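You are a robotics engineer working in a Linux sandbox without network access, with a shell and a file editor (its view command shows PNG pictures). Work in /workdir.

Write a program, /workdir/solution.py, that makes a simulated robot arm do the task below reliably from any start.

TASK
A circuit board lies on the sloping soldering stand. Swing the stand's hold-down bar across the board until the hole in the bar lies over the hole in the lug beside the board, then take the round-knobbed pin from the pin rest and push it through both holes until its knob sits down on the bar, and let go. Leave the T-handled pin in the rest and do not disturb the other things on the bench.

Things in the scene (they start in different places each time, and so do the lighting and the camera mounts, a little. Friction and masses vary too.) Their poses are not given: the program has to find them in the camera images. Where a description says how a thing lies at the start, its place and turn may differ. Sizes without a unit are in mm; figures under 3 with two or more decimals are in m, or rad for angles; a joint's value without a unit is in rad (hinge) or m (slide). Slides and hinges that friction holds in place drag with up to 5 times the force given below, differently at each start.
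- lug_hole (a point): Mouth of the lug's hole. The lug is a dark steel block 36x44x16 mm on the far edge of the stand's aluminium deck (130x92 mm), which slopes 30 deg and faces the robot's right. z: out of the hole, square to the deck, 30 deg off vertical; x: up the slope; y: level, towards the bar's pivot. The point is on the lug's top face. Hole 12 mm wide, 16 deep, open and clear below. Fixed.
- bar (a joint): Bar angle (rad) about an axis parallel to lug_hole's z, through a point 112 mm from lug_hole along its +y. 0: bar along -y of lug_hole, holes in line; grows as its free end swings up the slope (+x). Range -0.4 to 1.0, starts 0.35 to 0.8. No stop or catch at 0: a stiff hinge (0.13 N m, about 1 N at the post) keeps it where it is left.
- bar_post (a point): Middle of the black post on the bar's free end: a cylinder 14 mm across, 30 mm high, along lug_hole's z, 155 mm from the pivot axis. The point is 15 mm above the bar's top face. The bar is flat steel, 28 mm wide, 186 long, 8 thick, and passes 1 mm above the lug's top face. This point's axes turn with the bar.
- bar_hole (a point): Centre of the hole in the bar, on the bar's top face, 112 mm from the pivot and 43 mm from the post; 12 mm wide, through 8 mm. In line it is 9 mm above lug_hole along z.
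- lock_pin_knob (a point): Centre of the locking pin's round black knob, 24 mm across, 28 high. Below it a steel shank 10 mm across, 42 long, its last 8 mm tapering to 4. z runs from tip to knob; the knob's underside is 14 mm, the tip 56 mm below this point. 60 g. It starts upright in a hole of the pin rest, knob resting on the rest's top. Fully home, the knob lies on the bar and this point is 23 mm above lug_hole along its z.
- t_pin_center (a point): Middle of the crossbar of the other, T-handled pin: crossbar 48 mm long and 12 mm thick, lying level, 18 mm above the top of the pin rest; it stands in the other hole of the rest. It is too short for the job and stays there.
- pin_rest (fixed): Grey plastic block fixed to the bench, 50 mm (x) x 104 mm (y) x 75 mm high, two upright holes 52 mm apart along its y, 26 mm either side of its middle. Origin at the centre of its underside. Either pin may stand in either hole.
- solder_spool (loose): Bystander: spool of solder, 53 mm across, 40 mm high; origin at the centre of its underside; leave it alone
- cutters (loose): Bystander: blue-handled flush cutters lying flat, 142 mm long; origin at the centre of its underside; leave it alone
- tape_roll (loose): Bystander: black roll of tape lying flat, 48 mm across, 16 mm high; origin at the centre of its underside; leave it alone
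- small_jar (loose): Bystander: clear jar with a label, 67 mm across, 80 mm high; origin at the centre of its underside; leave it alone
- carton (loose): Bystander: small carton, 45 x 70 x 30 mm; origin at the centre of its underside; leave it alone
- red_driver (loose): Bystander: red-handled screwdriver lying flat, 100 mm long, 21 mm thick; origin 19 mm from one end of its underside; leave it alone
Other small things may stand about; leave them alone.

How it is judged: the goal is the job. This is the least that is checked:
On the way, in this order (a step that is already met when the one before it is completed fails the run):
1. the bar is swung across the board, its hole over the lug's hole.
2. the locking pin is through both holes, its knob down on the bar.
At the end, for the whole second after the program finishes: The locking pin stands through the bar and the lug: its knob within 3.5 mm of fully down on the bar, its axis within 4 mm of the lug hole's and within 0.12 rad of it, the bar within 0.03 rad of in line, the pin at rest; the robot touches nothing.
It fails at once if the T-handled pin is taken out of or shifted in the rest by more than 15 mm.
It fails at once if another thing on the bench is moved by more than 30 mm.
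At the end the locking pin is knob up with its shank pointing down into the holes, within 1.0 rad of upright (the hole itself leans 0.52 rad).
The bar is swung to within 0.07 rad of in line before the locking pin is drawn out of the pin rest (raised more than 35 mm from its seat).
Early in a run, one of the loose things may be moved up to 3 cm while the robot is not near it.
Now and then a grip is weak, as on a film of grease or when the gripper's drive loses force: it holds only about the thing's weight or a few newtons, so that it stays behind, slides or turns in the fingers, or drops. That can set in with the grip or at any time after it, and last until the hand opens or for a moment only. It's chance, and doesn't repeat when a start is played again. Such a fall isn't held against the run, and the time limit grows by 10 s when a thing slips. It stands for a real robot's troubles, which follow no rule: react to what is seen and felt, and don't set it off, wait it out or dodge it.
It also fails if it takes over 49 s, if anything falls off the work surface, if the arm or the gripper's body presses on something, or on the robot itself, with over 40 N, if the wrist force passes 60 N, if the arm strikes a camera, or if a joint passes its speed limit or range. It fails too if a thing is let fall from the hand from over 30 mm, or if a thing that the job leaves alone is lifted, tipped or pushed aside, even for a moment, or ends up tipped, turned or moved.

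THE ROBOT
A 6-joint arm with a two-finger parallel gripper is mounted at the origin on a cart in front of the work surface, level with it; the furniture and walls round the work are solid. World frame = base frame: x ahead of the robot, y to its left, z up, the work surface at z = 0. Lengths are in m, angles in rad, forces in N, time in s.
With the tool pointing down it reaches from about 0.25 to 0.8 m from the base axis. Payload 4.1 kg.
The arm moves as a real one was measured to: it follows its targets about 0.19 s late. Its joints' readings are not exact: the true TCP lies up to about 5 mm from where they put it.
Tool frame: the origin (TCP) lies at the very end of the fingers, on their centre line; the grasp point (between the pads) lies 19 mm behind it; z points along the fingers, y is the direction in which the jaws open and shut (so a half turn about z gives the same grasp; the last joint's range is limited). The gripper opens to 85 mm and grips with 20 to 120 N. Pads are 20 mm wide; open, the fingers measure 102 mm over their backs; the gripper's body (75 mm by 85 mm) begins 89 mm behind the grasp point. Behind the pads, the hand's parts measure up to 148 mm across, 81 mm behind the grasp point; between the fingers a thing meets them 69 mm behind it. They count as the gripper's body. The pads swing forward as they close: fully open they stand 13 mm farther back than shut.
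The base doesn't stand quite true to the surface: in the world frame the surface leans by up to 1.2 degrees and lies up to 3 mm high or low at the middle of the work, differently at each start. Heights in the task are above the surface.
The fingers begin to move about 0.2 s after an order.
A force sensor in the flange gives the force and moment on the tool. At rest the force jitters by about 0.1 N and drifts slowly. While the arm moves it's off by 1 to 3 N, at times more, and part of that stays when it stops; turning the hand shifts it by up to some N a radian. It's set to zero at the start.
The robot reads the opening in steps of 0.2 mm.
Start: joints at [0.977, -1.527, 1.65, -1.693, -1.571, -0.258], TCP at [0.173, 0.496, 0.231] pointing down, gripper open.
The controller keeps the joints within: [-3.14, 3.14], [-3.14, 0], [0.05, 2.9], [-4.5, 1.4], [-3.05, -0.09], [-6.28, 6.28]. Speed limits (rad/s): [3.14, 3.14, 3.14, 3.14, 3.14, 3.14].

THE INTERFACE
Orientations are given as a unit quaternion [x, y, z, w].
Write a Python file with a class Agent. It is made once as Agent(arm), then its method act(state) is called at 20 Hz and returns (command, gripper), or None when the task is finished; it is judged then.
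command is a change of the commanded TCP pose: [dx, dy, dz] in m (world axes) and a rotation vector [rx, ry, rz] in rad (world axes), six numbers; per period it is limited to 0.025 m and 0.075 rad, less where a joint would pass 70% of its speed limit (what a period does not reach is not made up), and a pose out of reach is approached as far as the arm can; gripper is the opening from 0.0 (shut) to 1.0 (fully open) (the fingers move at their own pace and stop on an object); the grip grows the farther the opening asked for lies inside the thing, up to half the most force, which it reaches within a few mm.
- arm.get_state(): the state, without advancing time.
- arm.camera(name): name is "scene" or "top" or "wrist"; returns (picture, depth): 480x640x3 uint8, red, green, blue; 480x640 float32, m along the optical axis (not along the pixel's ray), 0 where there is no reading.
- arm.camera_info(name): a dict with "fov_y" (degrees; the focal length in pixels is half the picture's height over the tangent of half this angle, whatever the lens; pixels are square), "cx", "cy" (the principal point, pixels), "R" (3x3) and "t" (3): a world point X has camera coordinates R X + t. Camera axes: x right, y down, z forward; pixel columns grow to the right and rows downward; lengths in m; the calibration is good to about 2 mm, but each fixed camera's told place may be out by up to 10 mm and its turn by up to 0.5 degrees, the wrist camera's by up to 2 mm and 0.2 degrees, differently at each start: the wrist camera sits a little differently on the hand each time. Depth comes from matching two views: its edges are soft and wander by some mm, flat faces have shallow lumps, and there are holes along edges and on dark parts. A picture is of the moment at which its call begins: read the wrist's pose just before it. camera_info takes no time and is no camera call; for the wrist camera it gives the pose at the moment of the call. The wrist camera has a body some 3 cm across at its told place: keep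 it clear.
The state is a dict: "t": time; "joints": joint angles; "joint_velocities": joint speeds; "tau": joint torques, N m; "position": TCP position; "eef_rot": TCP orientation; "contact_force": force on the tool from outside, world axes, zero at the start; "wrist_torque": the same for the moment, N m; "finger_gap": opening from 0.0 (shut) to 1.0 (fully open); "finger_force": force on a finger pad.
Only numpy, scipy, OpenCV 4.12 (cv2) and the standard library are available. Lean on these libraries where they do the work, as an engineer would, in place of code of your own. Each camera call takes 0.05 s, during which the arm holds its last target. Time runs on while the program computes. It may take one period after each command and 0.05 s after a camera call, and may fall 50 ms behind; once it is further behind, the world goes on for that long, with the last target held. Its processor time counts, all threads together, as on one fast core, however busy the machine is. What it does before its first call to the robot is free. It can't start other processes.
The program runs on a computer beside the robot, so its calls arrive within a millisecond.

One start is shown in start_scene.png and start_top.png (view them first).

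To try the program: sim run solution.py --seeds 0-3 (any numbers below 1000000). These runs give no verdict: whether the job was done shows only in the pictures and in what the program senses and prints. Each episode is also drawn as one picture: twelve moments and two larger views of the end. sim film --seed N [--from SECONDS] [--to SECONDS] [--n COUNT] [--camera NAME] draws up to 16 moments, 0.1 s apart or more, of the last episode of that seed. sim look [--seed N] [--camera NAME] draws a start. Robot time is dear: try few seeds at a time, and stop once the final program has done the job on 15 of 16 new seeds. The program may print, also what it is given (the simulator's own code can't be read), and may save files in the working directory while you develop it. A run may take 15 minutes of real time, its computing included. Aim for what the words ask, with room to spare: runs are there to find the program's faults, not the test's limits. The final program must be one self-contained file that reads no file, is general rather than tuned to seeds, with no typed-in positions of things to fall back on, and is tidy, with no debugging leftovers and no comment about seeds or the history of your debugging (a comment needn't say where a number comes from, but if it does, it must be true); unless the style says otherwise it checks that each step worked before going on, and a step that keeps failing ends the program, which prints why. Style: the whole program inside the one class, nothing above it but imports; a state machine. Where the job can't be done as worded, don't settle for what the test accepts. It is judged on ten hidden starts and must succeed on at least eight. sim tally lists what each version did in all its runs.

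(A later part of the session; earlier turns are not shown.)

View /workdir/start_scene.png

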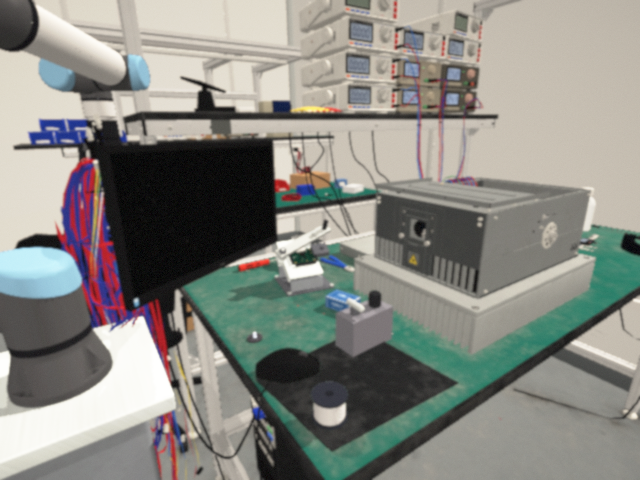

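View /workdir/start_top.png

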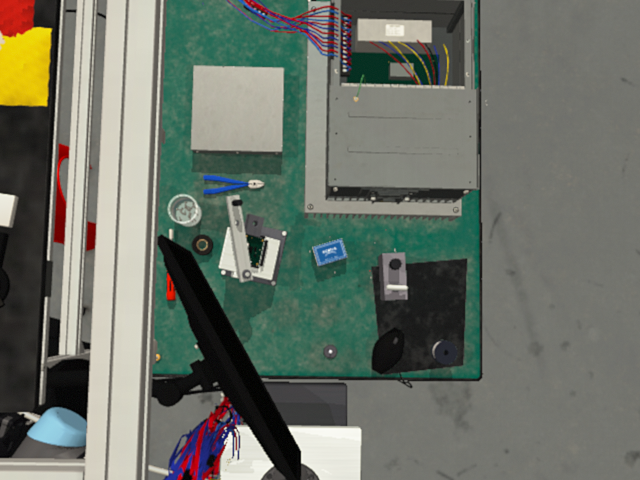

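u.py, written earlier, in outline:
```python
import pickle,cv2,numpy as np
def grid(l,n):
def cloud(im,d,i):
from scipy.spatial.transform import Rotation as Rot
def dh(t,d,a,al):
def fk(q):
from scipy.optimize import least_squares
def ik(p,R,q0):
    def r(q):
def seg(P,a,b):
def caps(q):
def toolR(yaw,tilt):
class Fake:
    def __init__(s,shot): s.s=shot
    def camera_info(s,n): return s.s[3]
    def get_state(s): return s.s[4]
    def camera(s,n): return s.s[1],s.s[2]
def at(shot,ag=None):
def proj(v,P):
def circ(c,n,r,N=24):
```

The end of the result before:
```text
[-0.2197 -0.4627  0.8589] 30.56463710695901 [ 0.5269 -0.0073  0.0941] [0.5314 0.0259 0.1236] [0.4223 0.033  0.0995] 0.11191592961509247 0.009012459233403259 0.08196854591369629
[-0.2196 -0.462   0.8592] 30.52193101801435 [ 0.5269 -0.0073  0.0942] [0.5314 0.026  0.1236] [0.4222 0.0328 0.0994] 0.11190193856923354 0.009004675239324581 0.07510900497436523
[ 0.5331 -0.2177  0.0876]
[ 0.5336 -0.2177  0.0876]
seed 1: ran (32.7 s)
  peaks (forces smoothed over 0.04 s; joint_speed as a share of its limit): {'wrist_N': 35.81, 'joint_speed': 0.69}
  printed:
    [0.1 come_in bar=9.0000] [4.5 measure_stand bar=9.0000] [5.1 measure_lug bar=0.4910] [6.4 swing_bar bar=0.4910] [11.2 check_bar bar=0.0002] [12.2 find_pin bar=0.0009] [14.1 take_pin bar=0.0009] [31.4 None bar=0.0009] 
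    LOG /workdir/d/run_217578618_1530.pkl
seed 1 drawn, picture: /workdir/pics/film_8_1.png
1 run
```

```bash
cd /workdir; cat > lg.py <<'E'
from u import *
import sys
S,log=pickle.load(open(sys.argv[1],'rb'))
a,b,k=float(sys.argv[2]),float(sys.argv[3]),int(sys.argv[4])
np.set_printoptions(precision=1)
for st,p,q,g,s in log[::k]:
    if a<=st['t']<=b:
        R=Rot.from_quat(q).inv()
        print(f"{st['t']:.2f}",s,st['position']*1000,'lag',R.apply(st['position']-p)*1000,'F',R.apply(st['contact_force']),f"gap {g*1000:.1f} {st['finger_gap']*85:.1f} ff {st['finger_force']:.1f}")
E
cat > sh.py <<'E'
from u import *
import sys
S,log=pickle.load(open(sys.argv[1],'rb'))
L=[]
for s in S[int(sys.argv[2]):int(sys.argv[3]) if len(sys.argv)>3 else None]:
    im=s[1][:,:,::-1].copy();cv2.putText(im,f"{s[4]['t']:.1f} {s[5]}",(5,20),0,.7,(0,255,255),2);L.append(im)
cv2.imwrite('d/a.png',grid(L,3))
E
f=d/run_217578618_1530.pkl; python3 lg.py $f 7.5 11 3;python3 lg.py $f 16 18.5 1; python3 lg.py $f 23 31 3; python3 sh.py $f 2
```

View /workdir/d/a.png

```text
7.50 swing_bar [581.8  86.5 172.7] lag [  0.4   0.3 -14.9] F [-0.1  9.8  0.6] gap 30.0 30.0 ff 0.0
7.65 swing_bar [582.6  91.4 164.7] lag [  0.2   0.7 -15.3] F [0.1 9.  0.9] gap 30.0 30.0 ff 0.0
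7.80 swing_bar [583.5  96.5 155.9] lag [ 0.3  0.8 -9. ] F [ 0.2 10.   0.5] gap 30.0 30.0 ff 0.0
7.95 swing_bar [584.   99.7 150.2] lag [ 0.4  3.  -2.4] F [-0.4  9.5  1.5] gap 30.0 30.0 ff 0.0
8.10 swing_bar [584.6  99.7 147.9] lag [ 0.6  8.2 -0.3] F [ 0.6 10.1  1.1] gap 30.0 30.0 ff 0.0
8.25 swing_bar [585.9  96.3 145.5] lag [ 1.  13.8  0.2] F [ 1.6 10.   1.8] gap 30.0 30.0 ff 0.0
8.40 swing_bar [587.7  89.8 141.9] lag [ 1.5 18.3  0.3] F [ 2.  12.2 -0.1] gap 30.0 30.0 ff 1.3
8.55 swing_bar [589.7  80.4 136.8] lag [ 1.9 20.7  0.3] F [ 3.4 12.3  0.1] gap 30.0 30.0 ff 1.3
8.70 swing_bar [591.   69.5 130.8] lag [ 2.1 20.9  0.3] F [ 3.6 10.8  0.1] gap 30.0 30.0 ff 1.3
8.85 swing_bar [591.4  58.3 124.5] lag [ 1.9 18.9  0.3] F [ 3.2 10.3 -0.5] gap 30.0 30.0 ff 1.3
9.00 swing_bar [590.8  48.2 118.6] lag [ 1.5 14.8  0.3] F [3.6 9.7 0.2] gap 30.0 30.0 ff 1.3
9.15 swing_bar [589.8  40.2 114. ] lag [1.1 9.3 0.4] F [ 3.2 10.4 -0.1] gap 30.0 30.0 ff 1.3
9.30 swing_bar [588.8  35.3 111.1] lag [0.9 3.7 0.4] F [ 3.1 10.4  0.8] gap 30.0 30.0 ff 1.2
9.45 swing_bar [588.5  33.5 110. ] lag [0.8 1.5 0.4] F [3.3 9.9 0.7] gap 30.0 30.0 ff 1.2
9.60 swing_bar [588.4  33.  109.7] lag [0.8 1.  0.4] F [ 3.  10.2  0.7] gap 30.0 30.0 ff 1.2
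9.75 swing_bar [588.3  33.  109.7] lag [0.8 0.9 0.4] F [ 3.1 10.2  0.5] gap 30.0 30.0 ff 1.2
9.95 swing_bar [588.3  32.9 109.7] lag [0.8 1.7 0.4] F [ 3.5 10.   0.7] gap 30.0 30.0 ff 1.2
10.10 swing_bar [588.3  32.6 109.4] lag [0.8 4.  0.4] F [ 3.3 10.1  1. ] gap 30.0 30.0 ff 1.2
10.25 swing_bar [587.9  31.  108.5] lag [0.8 3.  0.4] F [3.2 9.8 0.5] gap 30.0 30.0 ff 1.2
10.40 swing_bar [587.5  29.7 107.8] lag [0.8 1.4 0.4] F [ 3. 10.  1.] gap 30.0 30.0 ff 1.2
10.55 swing_bar [587.4  29.4 107.5] lag [0.8 1.  0.4] F [ 2.9 10.1  0.8] gap 30.0 30.0 ff 1.2
10.70 swing_bar [587.4  29.3 107.5] lag [0.8 0.9 0.4] F [ 3.1 10.1  0.6] gap 30.0 30.0 ff 1.2
10.85 swing_bar [587.4  29.3 107.5] lag [0.8 0.1 1.4] F [ 3.2 10.   0.9] gap 30.0 30.0 ff 1.2
16.00 take_pin [ 486.9 -202.    89.9] lag [-0.7  0.8 -3.5] F [ 1.6 10.8 -1.7] gap 46.0 46.0 ff 0.0
16.05 take_pin [ 486.9 -202.    88.6] lag [-0.2  0.8 -2.2] F [ 2.  11.4 -1.7] gap 46.0 46.0 ff 0.0
16.10 take_pin [ 486.8 -201.9   87.7] lag [ 0.1  0.9 -1.4] F [ 1.7 11.1 -2. ] gap 46.0 46.0 ff 0.0
16.15 take_pin [ 486.8 -202.    87.2] lag [ 0.2  0.8 -0.9] F [ 1.4 11.5 -1.9] gap 46.0 46.0 ff 0.0
16.20 take_pin [ 486.8 -202.    86.8] lag [ 0.3  0.8 -0.6] F [ 2.1 11.4 -2. ] gap 46.0 46.0 ff 0.0
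16.25 take_pin [ 486.8 -202.    86.6] lag [ 0.4  0.8 -0.4] F [ 1.8 11.3 -1.9] gap 46.0 46.0 ff 0.0
16.30 take_pin [ 486.8 -202.    86.5] lag [ 0.4  0.8 -0.3] F [ 1.8 11.6 -2. ] gap 46.0 46.0 ff 0.0
16.35 take_pin [ 486.8 -202.    86.5] lag [ 0.5  0.8 -0.2] F [ 1.8 11.3 -2. ] gap 46.0 46.0 ff 0.0
16.40 take_pin [ 486.8 -202.    86.4] lag [ 0.5  0.8 -0.2] F [ 1.5 11.2 -1.9] gap 46.0 46.0 ff 0.0
16.45 take_pin [ 486.8 -202.    86.4] lag [ 0.5  0.8 -0.2] F [ 1.5 11.4 -2. ] gap 46.0 46.0 ff 0.0
16.50 take_pin [ 486.8 -202.    86.4] lag [ 0.5  0.8 -0.2] F [ 1.6 11.3 -2.1] gap 28.0 46.0 ff 0.0
16.60 take_pin [ 486.8 -202.    86.4] lag [ 0.5  0.8 -0.1] F [ 1.7 11.4 -1.9] gap 27.0 46.0 ff 0.0
16.65 take_pin [ 486.8 -202.    86.4] lag [ 0.5  0.8 -0.1] F [ 1.5 11.5 -2.1] gap 26.0 46.0 ff 0.0
16.70 take_pin [ 486.8 -202.    86.4] lag [ 0.5  0.8 -0.1] F [ 2.  11.4 -2.2] gap 25.0 46.0 ff 0.0
16.75 take_pin [ 486.8 -202.    86.4] lag [ 0.5  0.8 -0.1] F [ 1.8 11.5 -2.5] gap 24.0 46.0 ff 0.0
16.80 take_pin [ 486.8 -202.    86.4] lag [ 0.5  0.8 -0.1] F [ 1.8 11.4 -1.9] gap 23.0 40.2 ff 0.0
16.85 take_pin [ 486.8 -202.    86.4] lag [ 0.5  0.8 -0.2] F [ 1.9 11.4 -2.1] gap 22.0 32.6 ff 0.0
16.90 take_pin [ 486.8 -202.    86.4] lag [ 0.5  0.8 -0.2] F [ 1.5 11.4 -2. ] gap 21.0 26.6 ff 0.0
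16.95 take_pin [ 486.8 -202.    86.4] lag [ 0.5  0.8 -0.2] F [ 2.  11.1 -2.2] gap 20.0 24.9 ff 0.0
17.00 take_pin [ 486.8 -202.    86.4] lag [ 0.5  0.8 -0.1] F [ 1.6 11.7 -2.5] gap 19.0 24.0 ff 0.1
17.05 take_pin [ 486.9 -202.    86.4] lag [ 0.4  0.8 -0.2] F [ 1.5 11.5 -3.2] gap 18.0 23.1 ff 7.3
17.10 take_pin [ 486.9 -202.    86.5] lag [ 0.4  0.8 -0.2] F [ 1.5 11.8 -3.9] gap 17.0 22.4 ff 16.8
17.15 take_pin [ 487.  -202.1   86.6] lag [ 0.3  0.7 -0.3] F [ 1.1 11.8 -4.5] gap 16.0 21.5 ff 26.6
17.20 take_pin [ 487.  -202.1   86.7] lag [ 0.2  0.7 -0.4] F [ 1.1 11.7 -5.3] gap 16.0 20.8 ff 36.8
17.25 take_pin [ 487.1 -202.1   86.7] lag [ 0.1  0.7 -0.4] F [ 1.  11.9 -6.1] gap 16.0 20.1 ff 47.4
17.30 take_pin [ 487.1 -202.2   86.8] lag [ 0.1  0.6 -0.5] F [ 1.4 12.3 -7.1] gap 16.0 19.2 ff 57.9
17.35 take_pin [ 487.1 -202.1   86.8] lag [ 0.1  0.7 -0.5] F [ 1.  12.  -6.7] gap 16.0 19.2 ff 59.1
17.40 take_pin [ 487.1 -202.1   86.8] lag [ 0.1  0.7 -0.5] F [ 0.8 11.9 -7.2] gap 16.0 19.2 ff 59.1
17.45 take_pin [ 487.1 -202.1   86.8] lag [ 0.1  0.7 -0.5] F [ 0.9 12.2 -7.2] gap 16.0 19.2 ff 59.1
17.50 take_pin [ 487.1 -202.1   86.8] lag [ 0.1  0.7 -0.4] F [ 0.6 11.7 -5.9] gap 16.0 19.2 ff 59.0
17.55 take_pin [ 487.  -202.1   86.6] lag [ 0.3  0.7 -0.3] F [ 2.  11.6 -1.2] gap 16.0 23.1 ff 9.0
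17.60 take_pin [ 486.9 -202.    86.4] lag [ 0.4  0.8 -0.2] F [ 1.3 11.5 -2.9] gap 16.0 23.1 ff 8.2
17.65 take_pin [ 486.9 -202.    86.4] lag [ 0.4  0.8 -0.2] F [ 1.5 11.4 -2.3] gap 16.0 23.3 ff 4.6
17.70 take_pin [ 486.9 -202.    86.4] lag [0.5 0.8 0.1] F [ 1.4 11.7 -2.3] gap 16.0 23.3 ff 4.6
17.80 take_pin [ 486.9 -202.    86.4] lag [0.8 0.8 0.8] F [ 1.9 11.6 -2.4] gap 16.0 23.3 ff 4.6
17.85 take_pin [ 486.9 -202.    86.4] lag [1.3 0.8 2.1] F [ 1.3 11.6 -2. ] gap 16.0 23.3 ff 4.6
17.90 take_pin [ 486.8 -201.9   86.5] lag [2.  0.9 3.7] F [ 1.8 11.8 -1.2] gap 16.0 23.3 ff 4.6
17.95 take_pin [ 486.8 -201.9   86.9] lag [2.6 0.9 5.6] F [ 2.  11.7 -1.4] gap 16.0 23.3 ff 4.5
18.00 take_pin [ 486.8 -201.9   87.6] lag [3.3 0.9 7.5] F [ 1.9 11.7 -1.5] gap 16.0 23.3 ff 4.4
18.05 take_pin [ 486.8 -201.9   88.8] lag [4.  0.9 9.5] F [ 1.7 11.8 -1.1] gap 16.0 23.3 ff 4.3
18.10 take_pin [ 486.8 -201.9   90.3] lag [ 4.7  0.9 11.3] F [ 1.5 11.5 -0.5] gap 16.0 18.7 ff 61.9
18.15 take_pin [ 486.9 -201.9   92.3] lag [ 5.4  0.9 13.1] F [ 1.9 11.6 -0.3] gap 16.0 18.7 ff 61.9
18.20 take_pin [ 486.9 -201.9   94.8] lag [ 5.9  0.9 14.6] F [ 1.5 11.5 -0.8] gap 16.0 18.7 ff 61.9
18.25 take_pin [ 487.  -202.    97.7] lag [ 6.4  0.9 16. ] F [ 1.5 11.4 -1. ] gap 16.0 18.7 ff 61.9
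18.30 take_pin [ 487.1 -202.   100.9] lag [ 6.8  0.9 17.2] F [ 1.8 11.9 -0.3] gap 16.0 18.7 ff 61.9
18.35 take_pin [ 487.1 -202.   104.5] lag [ 7.1  0.8 18.1] F [ 1.6 11.8 -0.7] gap 16.0 18.7 ff 61.9
18.40 take_pin [ 487.2 -202.1  108.3] lag [ 7.4  0.8 18.7] F [ 1.4 11.2 -0.1] gap 16.0 18.7 ff 61.9
18.45 take_pin [ 487.3 -202.1  112.4] lag [ 7.5  0.8 19.1] F [ 2.6 11.9 -1. ] gap 16.0 18.7 ff 61.9
18.50 take_pin [ 487.4 -202.1  116.6] lag [ 7.5  0.8 19.2] F [ 2.4 11.7 -1.4] gap 16.0 18.7 ff 61.9
23.00 take_pin [544.   19.2 155.8] lag [ 0.1  0.7 -1.5] F [ 3.   8.1 -0.4] gap 16.0 18.7 ff 62.0
23.15 take_pin [544.2  19.8 154.8] lag [ 0.1  0.7 -1.6] F [ 3.3  8.1 -0.6] gap 16.0 18.7 ff 62.0
23.30 take_pin [544.3  20.4 153.8] lag [ 0.1  0.7 -1.5] F [ 3.   8.3 -0. ] gap 16.0 18.7 ff 62.0
23.45 take_pin [544.4  20.9 152.7] lag [ 0.1  0.7 -1.6] F [ 3.1  8.4 -0.1] gap 16.0 18.7 ff 62.0
23.60 take_pin [544.5  21.5 151.7] lag [ 0.1  0.7 -1.5] F [ 2.9  8.  -0.2] gap 16.0 18.7 ff 62.0
23.75 take_pin [544.6  22.1 150.6] lag [ 0.1  0.7 -1.5] F [ 3.1  8.  -0.1] gap 16.0 18.7 ff 62.0
23.90 take_pin [544.7  22.7 149.6] lag [ 0.   0.7 -1.6] F [ 2.8  7.8 -0.3] gap 16.0 18.7 ff 62.0
24.05 take_pin [544.8  23.3 148.6] lag [ 0.1  0.7 -1.6] F [ 3.3  7.9 -0. ] gap 16.0 18.7 ff 62.0
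24.20 take_pin [544.9  23.9 147.5] lag [ 0.1  0.7 -1.6] F [ 3.   8.1 -0.5] gap 16.0 18.7 ff 62.0
24.35 take_pin [545.   24.5 146.5] lag [ 0.1  0.7 -1.5] F [ 2.9  7.9 -0.8] gap 16.0 18.7 ff 62.0
24.50 take_pin [545.1  25.1 145.4] lag [ 0.1  0.7 -1.5] F [3.3 8.  0. ] gap 16.0 18.7 ff 62.0
24.65 take_pin [545.2  25.7 144.4] lag [ 0.1  0.7 -1.5] F [ 4.   8.5 -0.4] gap 16.0 18.7 ff 62.0
24.80 take_pin [545.3  26.3 143.4] lag [ 0.1  0.7 -1.5] F [ 4.3  8.7 -1.1] gap 16.0 18.7 ff 62.1
24.95 take_pin [545.4  26.9 142.3] lag [ 0.2  0.7 -1.5] F [ 4.7  9.  -1.9] gap 16.0 18.7 ff 62.2
25.10 take_pin [545.5  27.6 141.3] lag [ 0.2  0.8 -1.5] F [ 4.8  9.4 -2.9] gap 16.0 18.7 ff 62.3
25.25 take_pin [545.5  28.2 140.1] lag [ 0.3  0.8 -1.4] F [ 5.5  9.8 -1.8] gap 16.0 18.7 ff 62.2
25.40 take_pin [545.6  28.8 139.1] lag [ 0.3  0.8 -1.4] F [ 5.8  9.9 -2.1] gap 16.0 18.7 ff 62.2
25.55 take_pin [545.7  29.4 138. ] lag [ 0.4  0.8 -1.4] F [ 6.1  9.3 -1.6] gap 16.0 18.7 ff 62.2
25.70 take_pin [545.8  30.  137. ] lag [ 0.3  0.8 -1.4] F [ 5.7  9.7 -1.8] gap 16.0 18.7 ff 62.2
25.85 take_pin [545.9  30.6 136. ] lag [ 0.4  0.9 -1.4] F [ 5.7 10.2 -1.7] gap 16.0 18.7 ff 62.2
26.00 take_pin [546.   31.2 134.9] lag [ 0.4  0.8 -1.4] F [ 6.2 10.1 -2.3] gap 16.0 18.7 ff 62.2
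26.15 take_pin [546.1  31.8 133.9] lag [ 0.4  0.8 -1.4] F [ 6.6  9.7 -2.1] gap 16.0 18.7 ff 62.2
26.30 take_pin [546.2  32.4 132.8] lag [ 0.4  0.9 -1.4] F [ 6.5  9.9 -2.4] gap 16.0 18.7 ff 62.2
26.45 take_pin [546.3  33.  131.8] lag [ 0.4  0.9 -1.4] F [ 7.   9.8 -2.6] gap 16.0 18.7 ff 62.2
26.60 take_pin [546.4  33.6 130.7] lag [ 0.4  0.8 -1.4] F [ 7.  10.1 -2.4] gap 16.0 18.7 ff 62.3
26.75 take_pin [546.5  34.2 129.7] lag [ 0.4  0.9 -1.4] F [ 7.2  9.9 -2.8] gap 16.0 18.7 ff 62.3
26.90 take_pin [546.6  34.8 128.6] lag [ 0.4  0.9 -1.4] F [ 7.1 10.7 -3.1] gap 16.0 18.7 ff 62.3
27.05 take_pin [546.7  35.4 127.6] lag [ 0.5  0.9 -1.4] F [ 7.4 10.7 -3.2] gap 16.0 18.7 ff 62.3
27.20 take_pin [546.8  36.  126.5] lag [ 0.5  0.9 -1.4] F [ 7.4 10.2 -3.2] gap 16.0 18.7 ff 62.3
27.35 take_pin [546.9  36.6 125.5] lag [ 0.5  0.9 -1.4] F [ 7.7 10.4 -3.7] gap 16.0 18.7 ff 62.3
27.50 take_pin [547.   37.2 124.4] lag [ 0.5  0.9 -1.4] F [ 8.3 10.4 -3.5] gap 16.0 18.7 ff 62.3
27.65 take_pin [547.1  37.8 123.4] lag [ 0.5  0.9 -1.3] F [ 8.4 10.2 -3.2] gap 16.0 18.7 ff 62.3
27.80 take_pin [547.2  38.4 122.3] lag [ 0.6  0.9 -1.3] F [ 8.7 10.5 -3.5] gap 16.0 18.7 ff 62.3
27.95 take_pin [547.3  39.  121.3] lag [ 0.6  0.9 -1.3] F [ 9.  10.6 -3.6] gap 16.0 18.7 ff 62.3
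28.10 take_pin [547.4  39.6 120.2] lag [ 0.6  0.9 -1.3] F [ 8.4 11.  -3.9] gap 16.0 18.7 ff 62.3
28.25 take_pin [547.5  40.2 119.2] lag [ 0.6  0.9 -1.3] F [ 9.2 10.6 -4. ] gap 16.0 18.7 ff 62.3
28.40 take_pin [547.6  40.8 118.1] lag [ 0.6  0.9 -1.3] F [ 9.2 10.7 -4. ] gap 16.0 18.7 ff 62.4
28.55 take_pin [547.7  41.4 117.1] lag [ 0.7  0.9 -1.3] F [ 9.8 10.5 -4.6] gap 16.0 18.7 ff 62.4
28.70 take_pin [547.8  42.  116. ] lag [ 0.7  0.9 -1.3] F [10.1 10.6 -4.4] gap 16.0 18.7 ff 62.4
28.85 take_pin [547.9  42.6 114.9] lag [ 0.7  0.9 -1.3] F [10.4 11.  -4.6] gap 16.0 18.7 ff 62.4
29.00 take_pin [547.9  43.2 113.9] lag [ 0.7  0.9 -1.3] F [10.9 11.7 -8. ] gap 16.0 18.7 ff 62.7
29.15 take_pin [548.4  43.4 113.6] lag [ 0.5  0.9 -0.7] F [ 14.2  13.1 -25.5] gap 16.0 18.7 ff 64.3
29.30 take_pin [548.6  43.4 113.5] lag [ 0.3  0.9 -0.5] F [ 15.8  13.4 -31.6] gap 16.0 18.7 ff 64.8
29.45 take_pin [548.7  43.4 113.4] lag [ 0.3  0.9 -0.5] F [ 15.9  13.7 -32.9] gap 16.0 18.7 ff 64.9
29.65 take_pin [548.7  43.4 113.4] lag [ 0.3  0.9 -0.5] F [ 16.2  13.7 -33.1] gap 40.0 18.7 ff 65.0
29.80 take_pin [548.7  43.4 113.4] lag [ 0.3  0.9 -0.5] F [ 16.   13.7 -33.3] gap 40.0 18.7 ff 65.0
29.95 take_pin [548.7  43.6 112.8] lag [0.6 0.7 0.1] F [2.7 8.3 0.1] gap 40.0 39.0 ff 0.0
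30.10 take_pin [548.6  43.6 112.7] lag [0.6 0.7 0.2] F [ 3.   8.4 -0.6] gap 40.0 39.9 ff 0.0
30.30 take_pin [548.7  43.6 112.7] lag [2.3 0.7 4.6] F [ 2.7  8.4 -0.5] gap 40.0 39.9 ff 0.0
30.45 take_pin [548.3  42.4 114.8] lag [ 8.5  0.7 21.3] F [2.8 8.3 0.9] gap 40.0 39.9 ff 0.0
30.60 take_pin [547.2  36.  126. ] lag [10.8  0.6 28.2] F [2.5 8.4 0.5] gap 40.0 39.9 ff 0.0
30.75 take_pin [545.8  26.6 142.4] lag [ 5.7  0.5 15. ] F [ 4.   7.9 -0.8] gap 40.0 39.9 ff 0.0
30.90 take_pin [544.7  21.  152.4] lag [1.8 0.6 4.1] F [ 2.9  8.  -0.9] gap 40.0 39.9 ff 0.0
```

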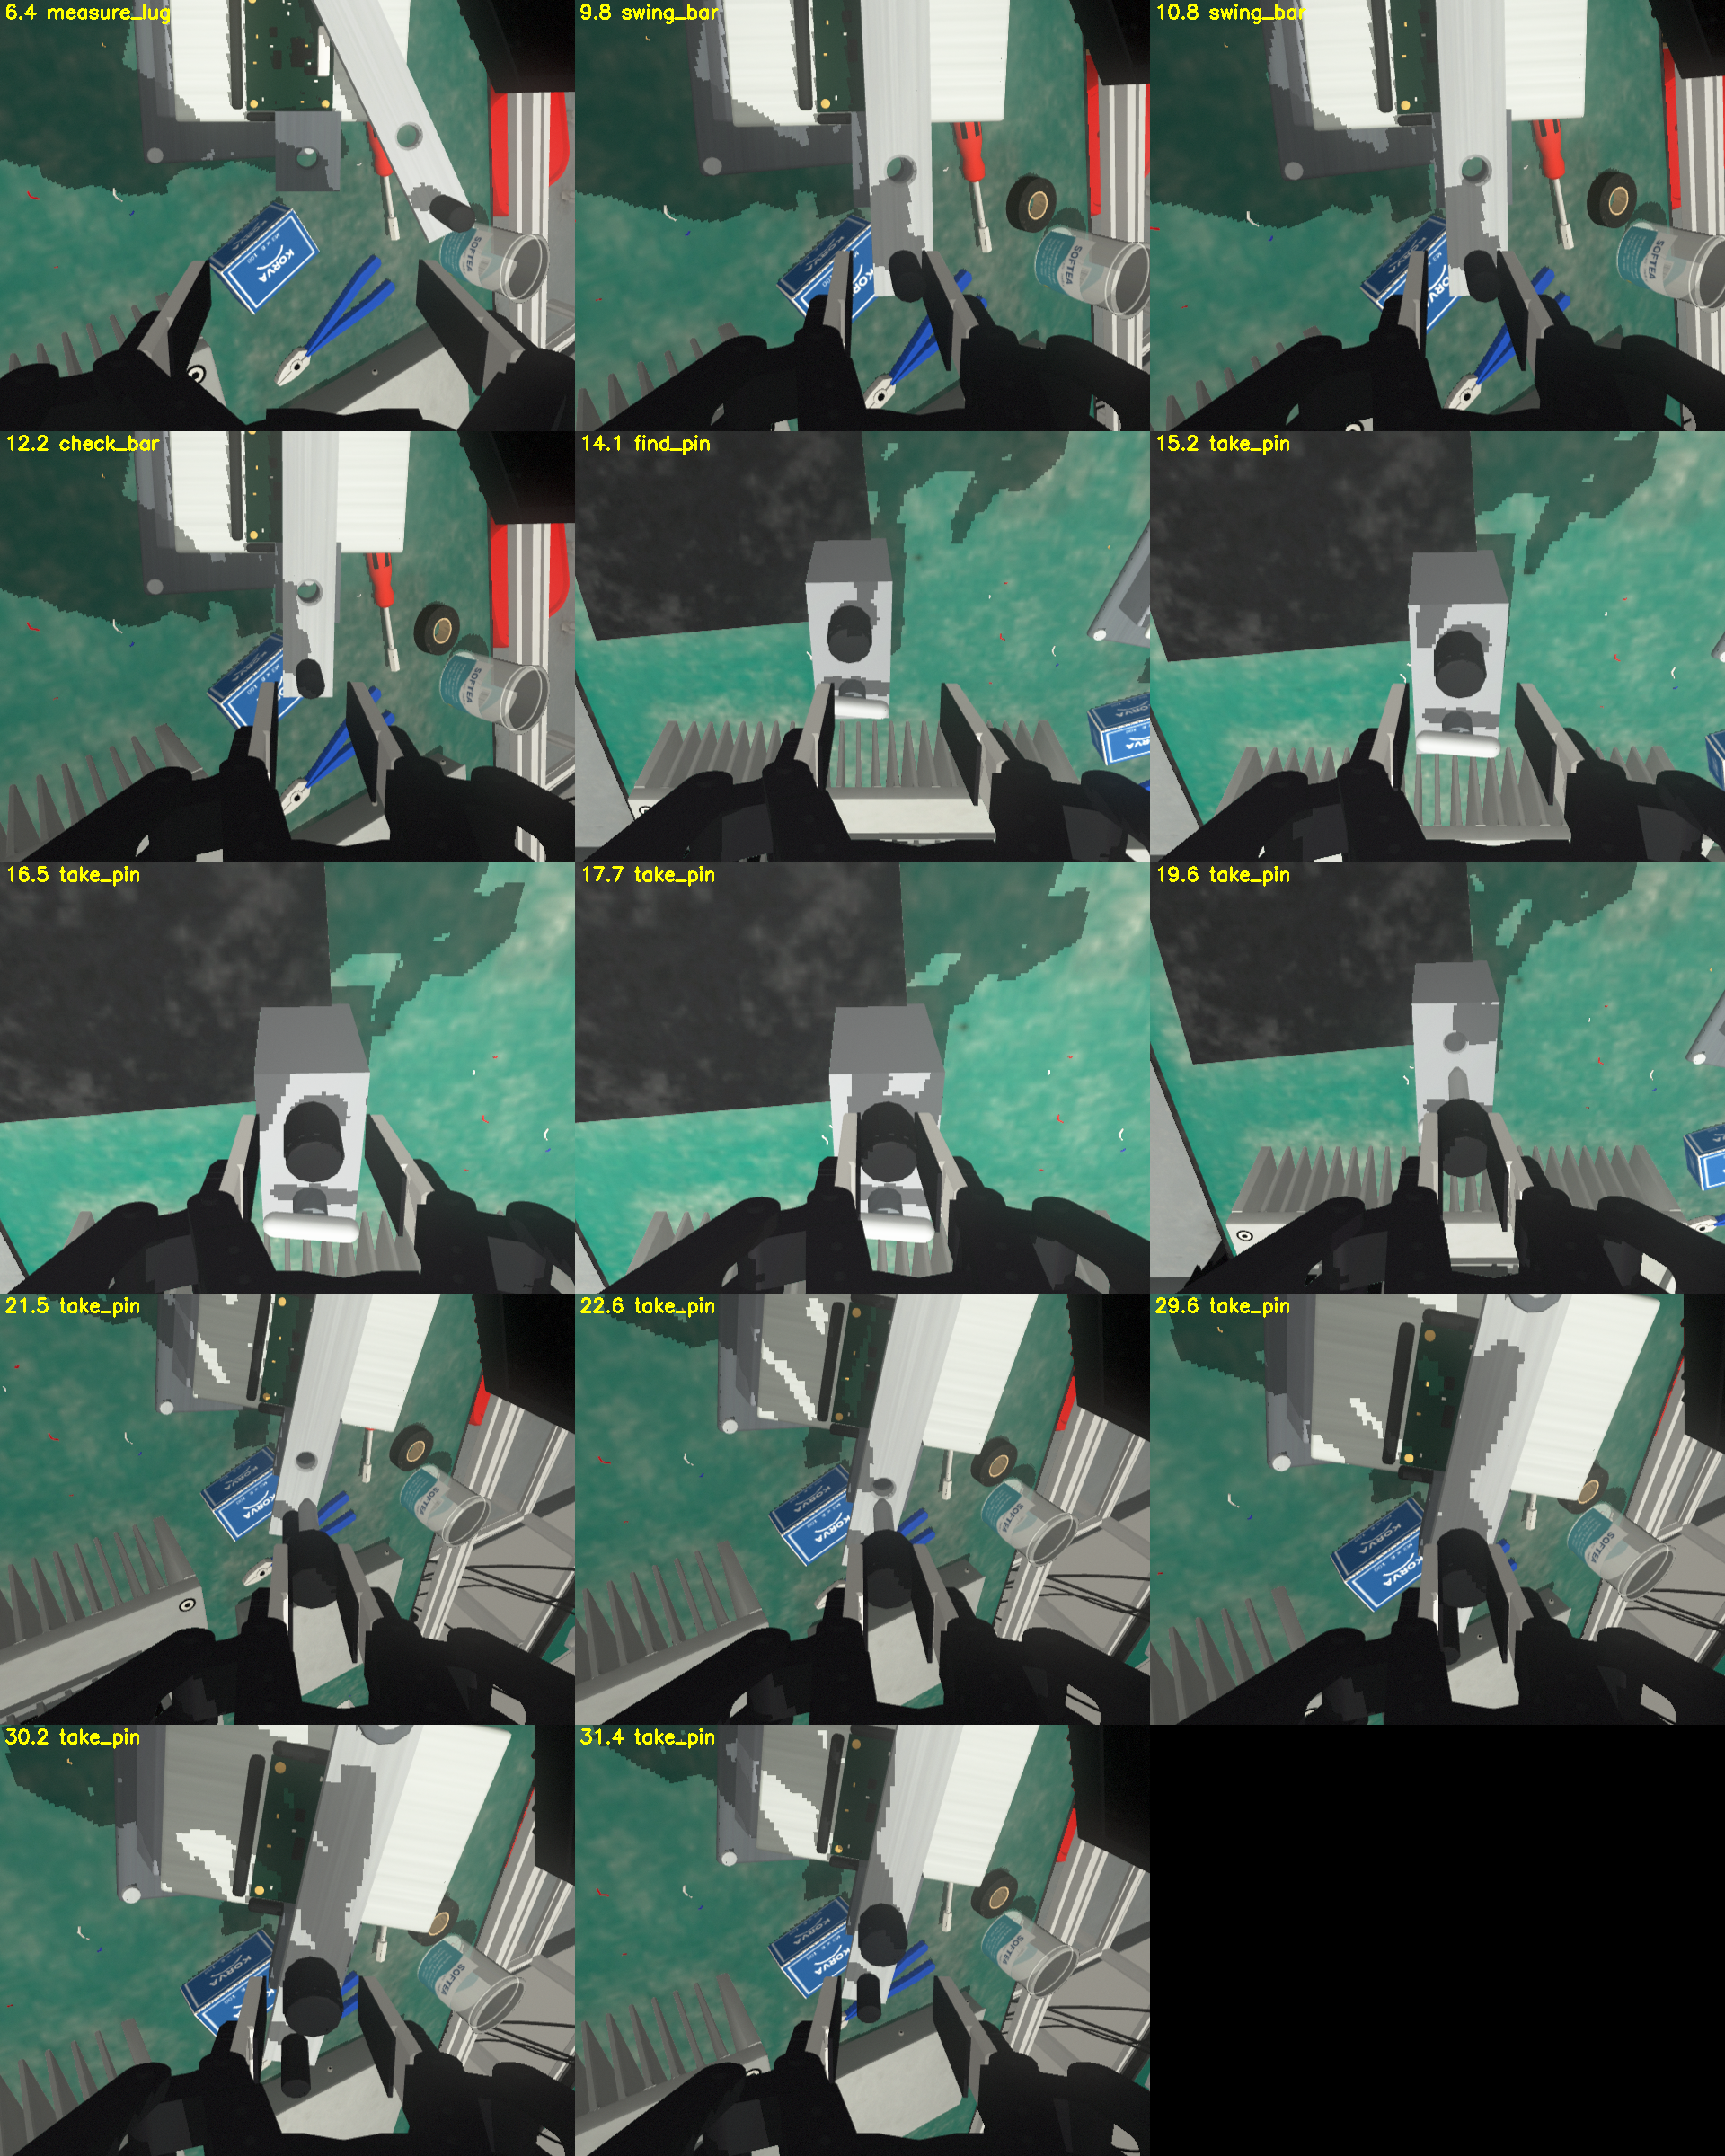

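```bash
cd /workdir; cat > t3.py <<'E'
from u import *
import sys
S,log=pickle.load(open('d/run_217578618_1530.pkl','rb'))
L=[];M=[];K=[]
for s in [S[i] for i in(8,10,11,12,13,14)]:
    ag,v=at(s)
    T=v.tool.inv().apply((v.points-v.tcp).reshape(-1,3)).reshape(480,640,3)
    o=cv2.applyColorMap((np.clip((v.depth-.15)/.13,0,1)*255).astype(np.uint8),cv2.COLORMAP_TURBO);o[~v.valid]=0
    im=((v.image[:,:,::-1]/255.)**.6*255).astype(np.uint8)
    L.append(cv2.resize(im[190:380,295:400],None,fx=3,fy=3,interpolation=cv2.INTER_CUBIC));M.append(cv2.resize(o[190:380,295:400],None,fx=3,fy=3,interpolation=cv2.INTER_NEAREST))
    Q=T[v.valid&(abs(T[...,1])<.003)]
    c=np.zeros((570,315,3),np.uint8)
    for x,y,z in Q:
        cv2.circle(c,(int(120+x*5000),int(200+z*5000)),0,(255,255,255),-1)
    a=np.array([np.sin(.349),np.cos(.349)]);b=np.array([a[1],-a[0]]);k=np.array([0,-.006])
    pts=[(-14,-12),(-14,12),(14,12),(14,5),(48,5),(56,2),(56,-2),(48,-5),(14,-5),(14,-12)]
    cv2.polylines(c,[np.array([(k+(u*a+w*b)/1000)*5000+[120,200] for u,w in pts]).astype(np.int32)],True,(0,0,255))
    K.append(c)
cv2.imwrite('d/a.png',np.vstack([np.hstack(x) for x in(L,M,K)]))
E
python3 t3.py
```

View /workdir/d/a.png

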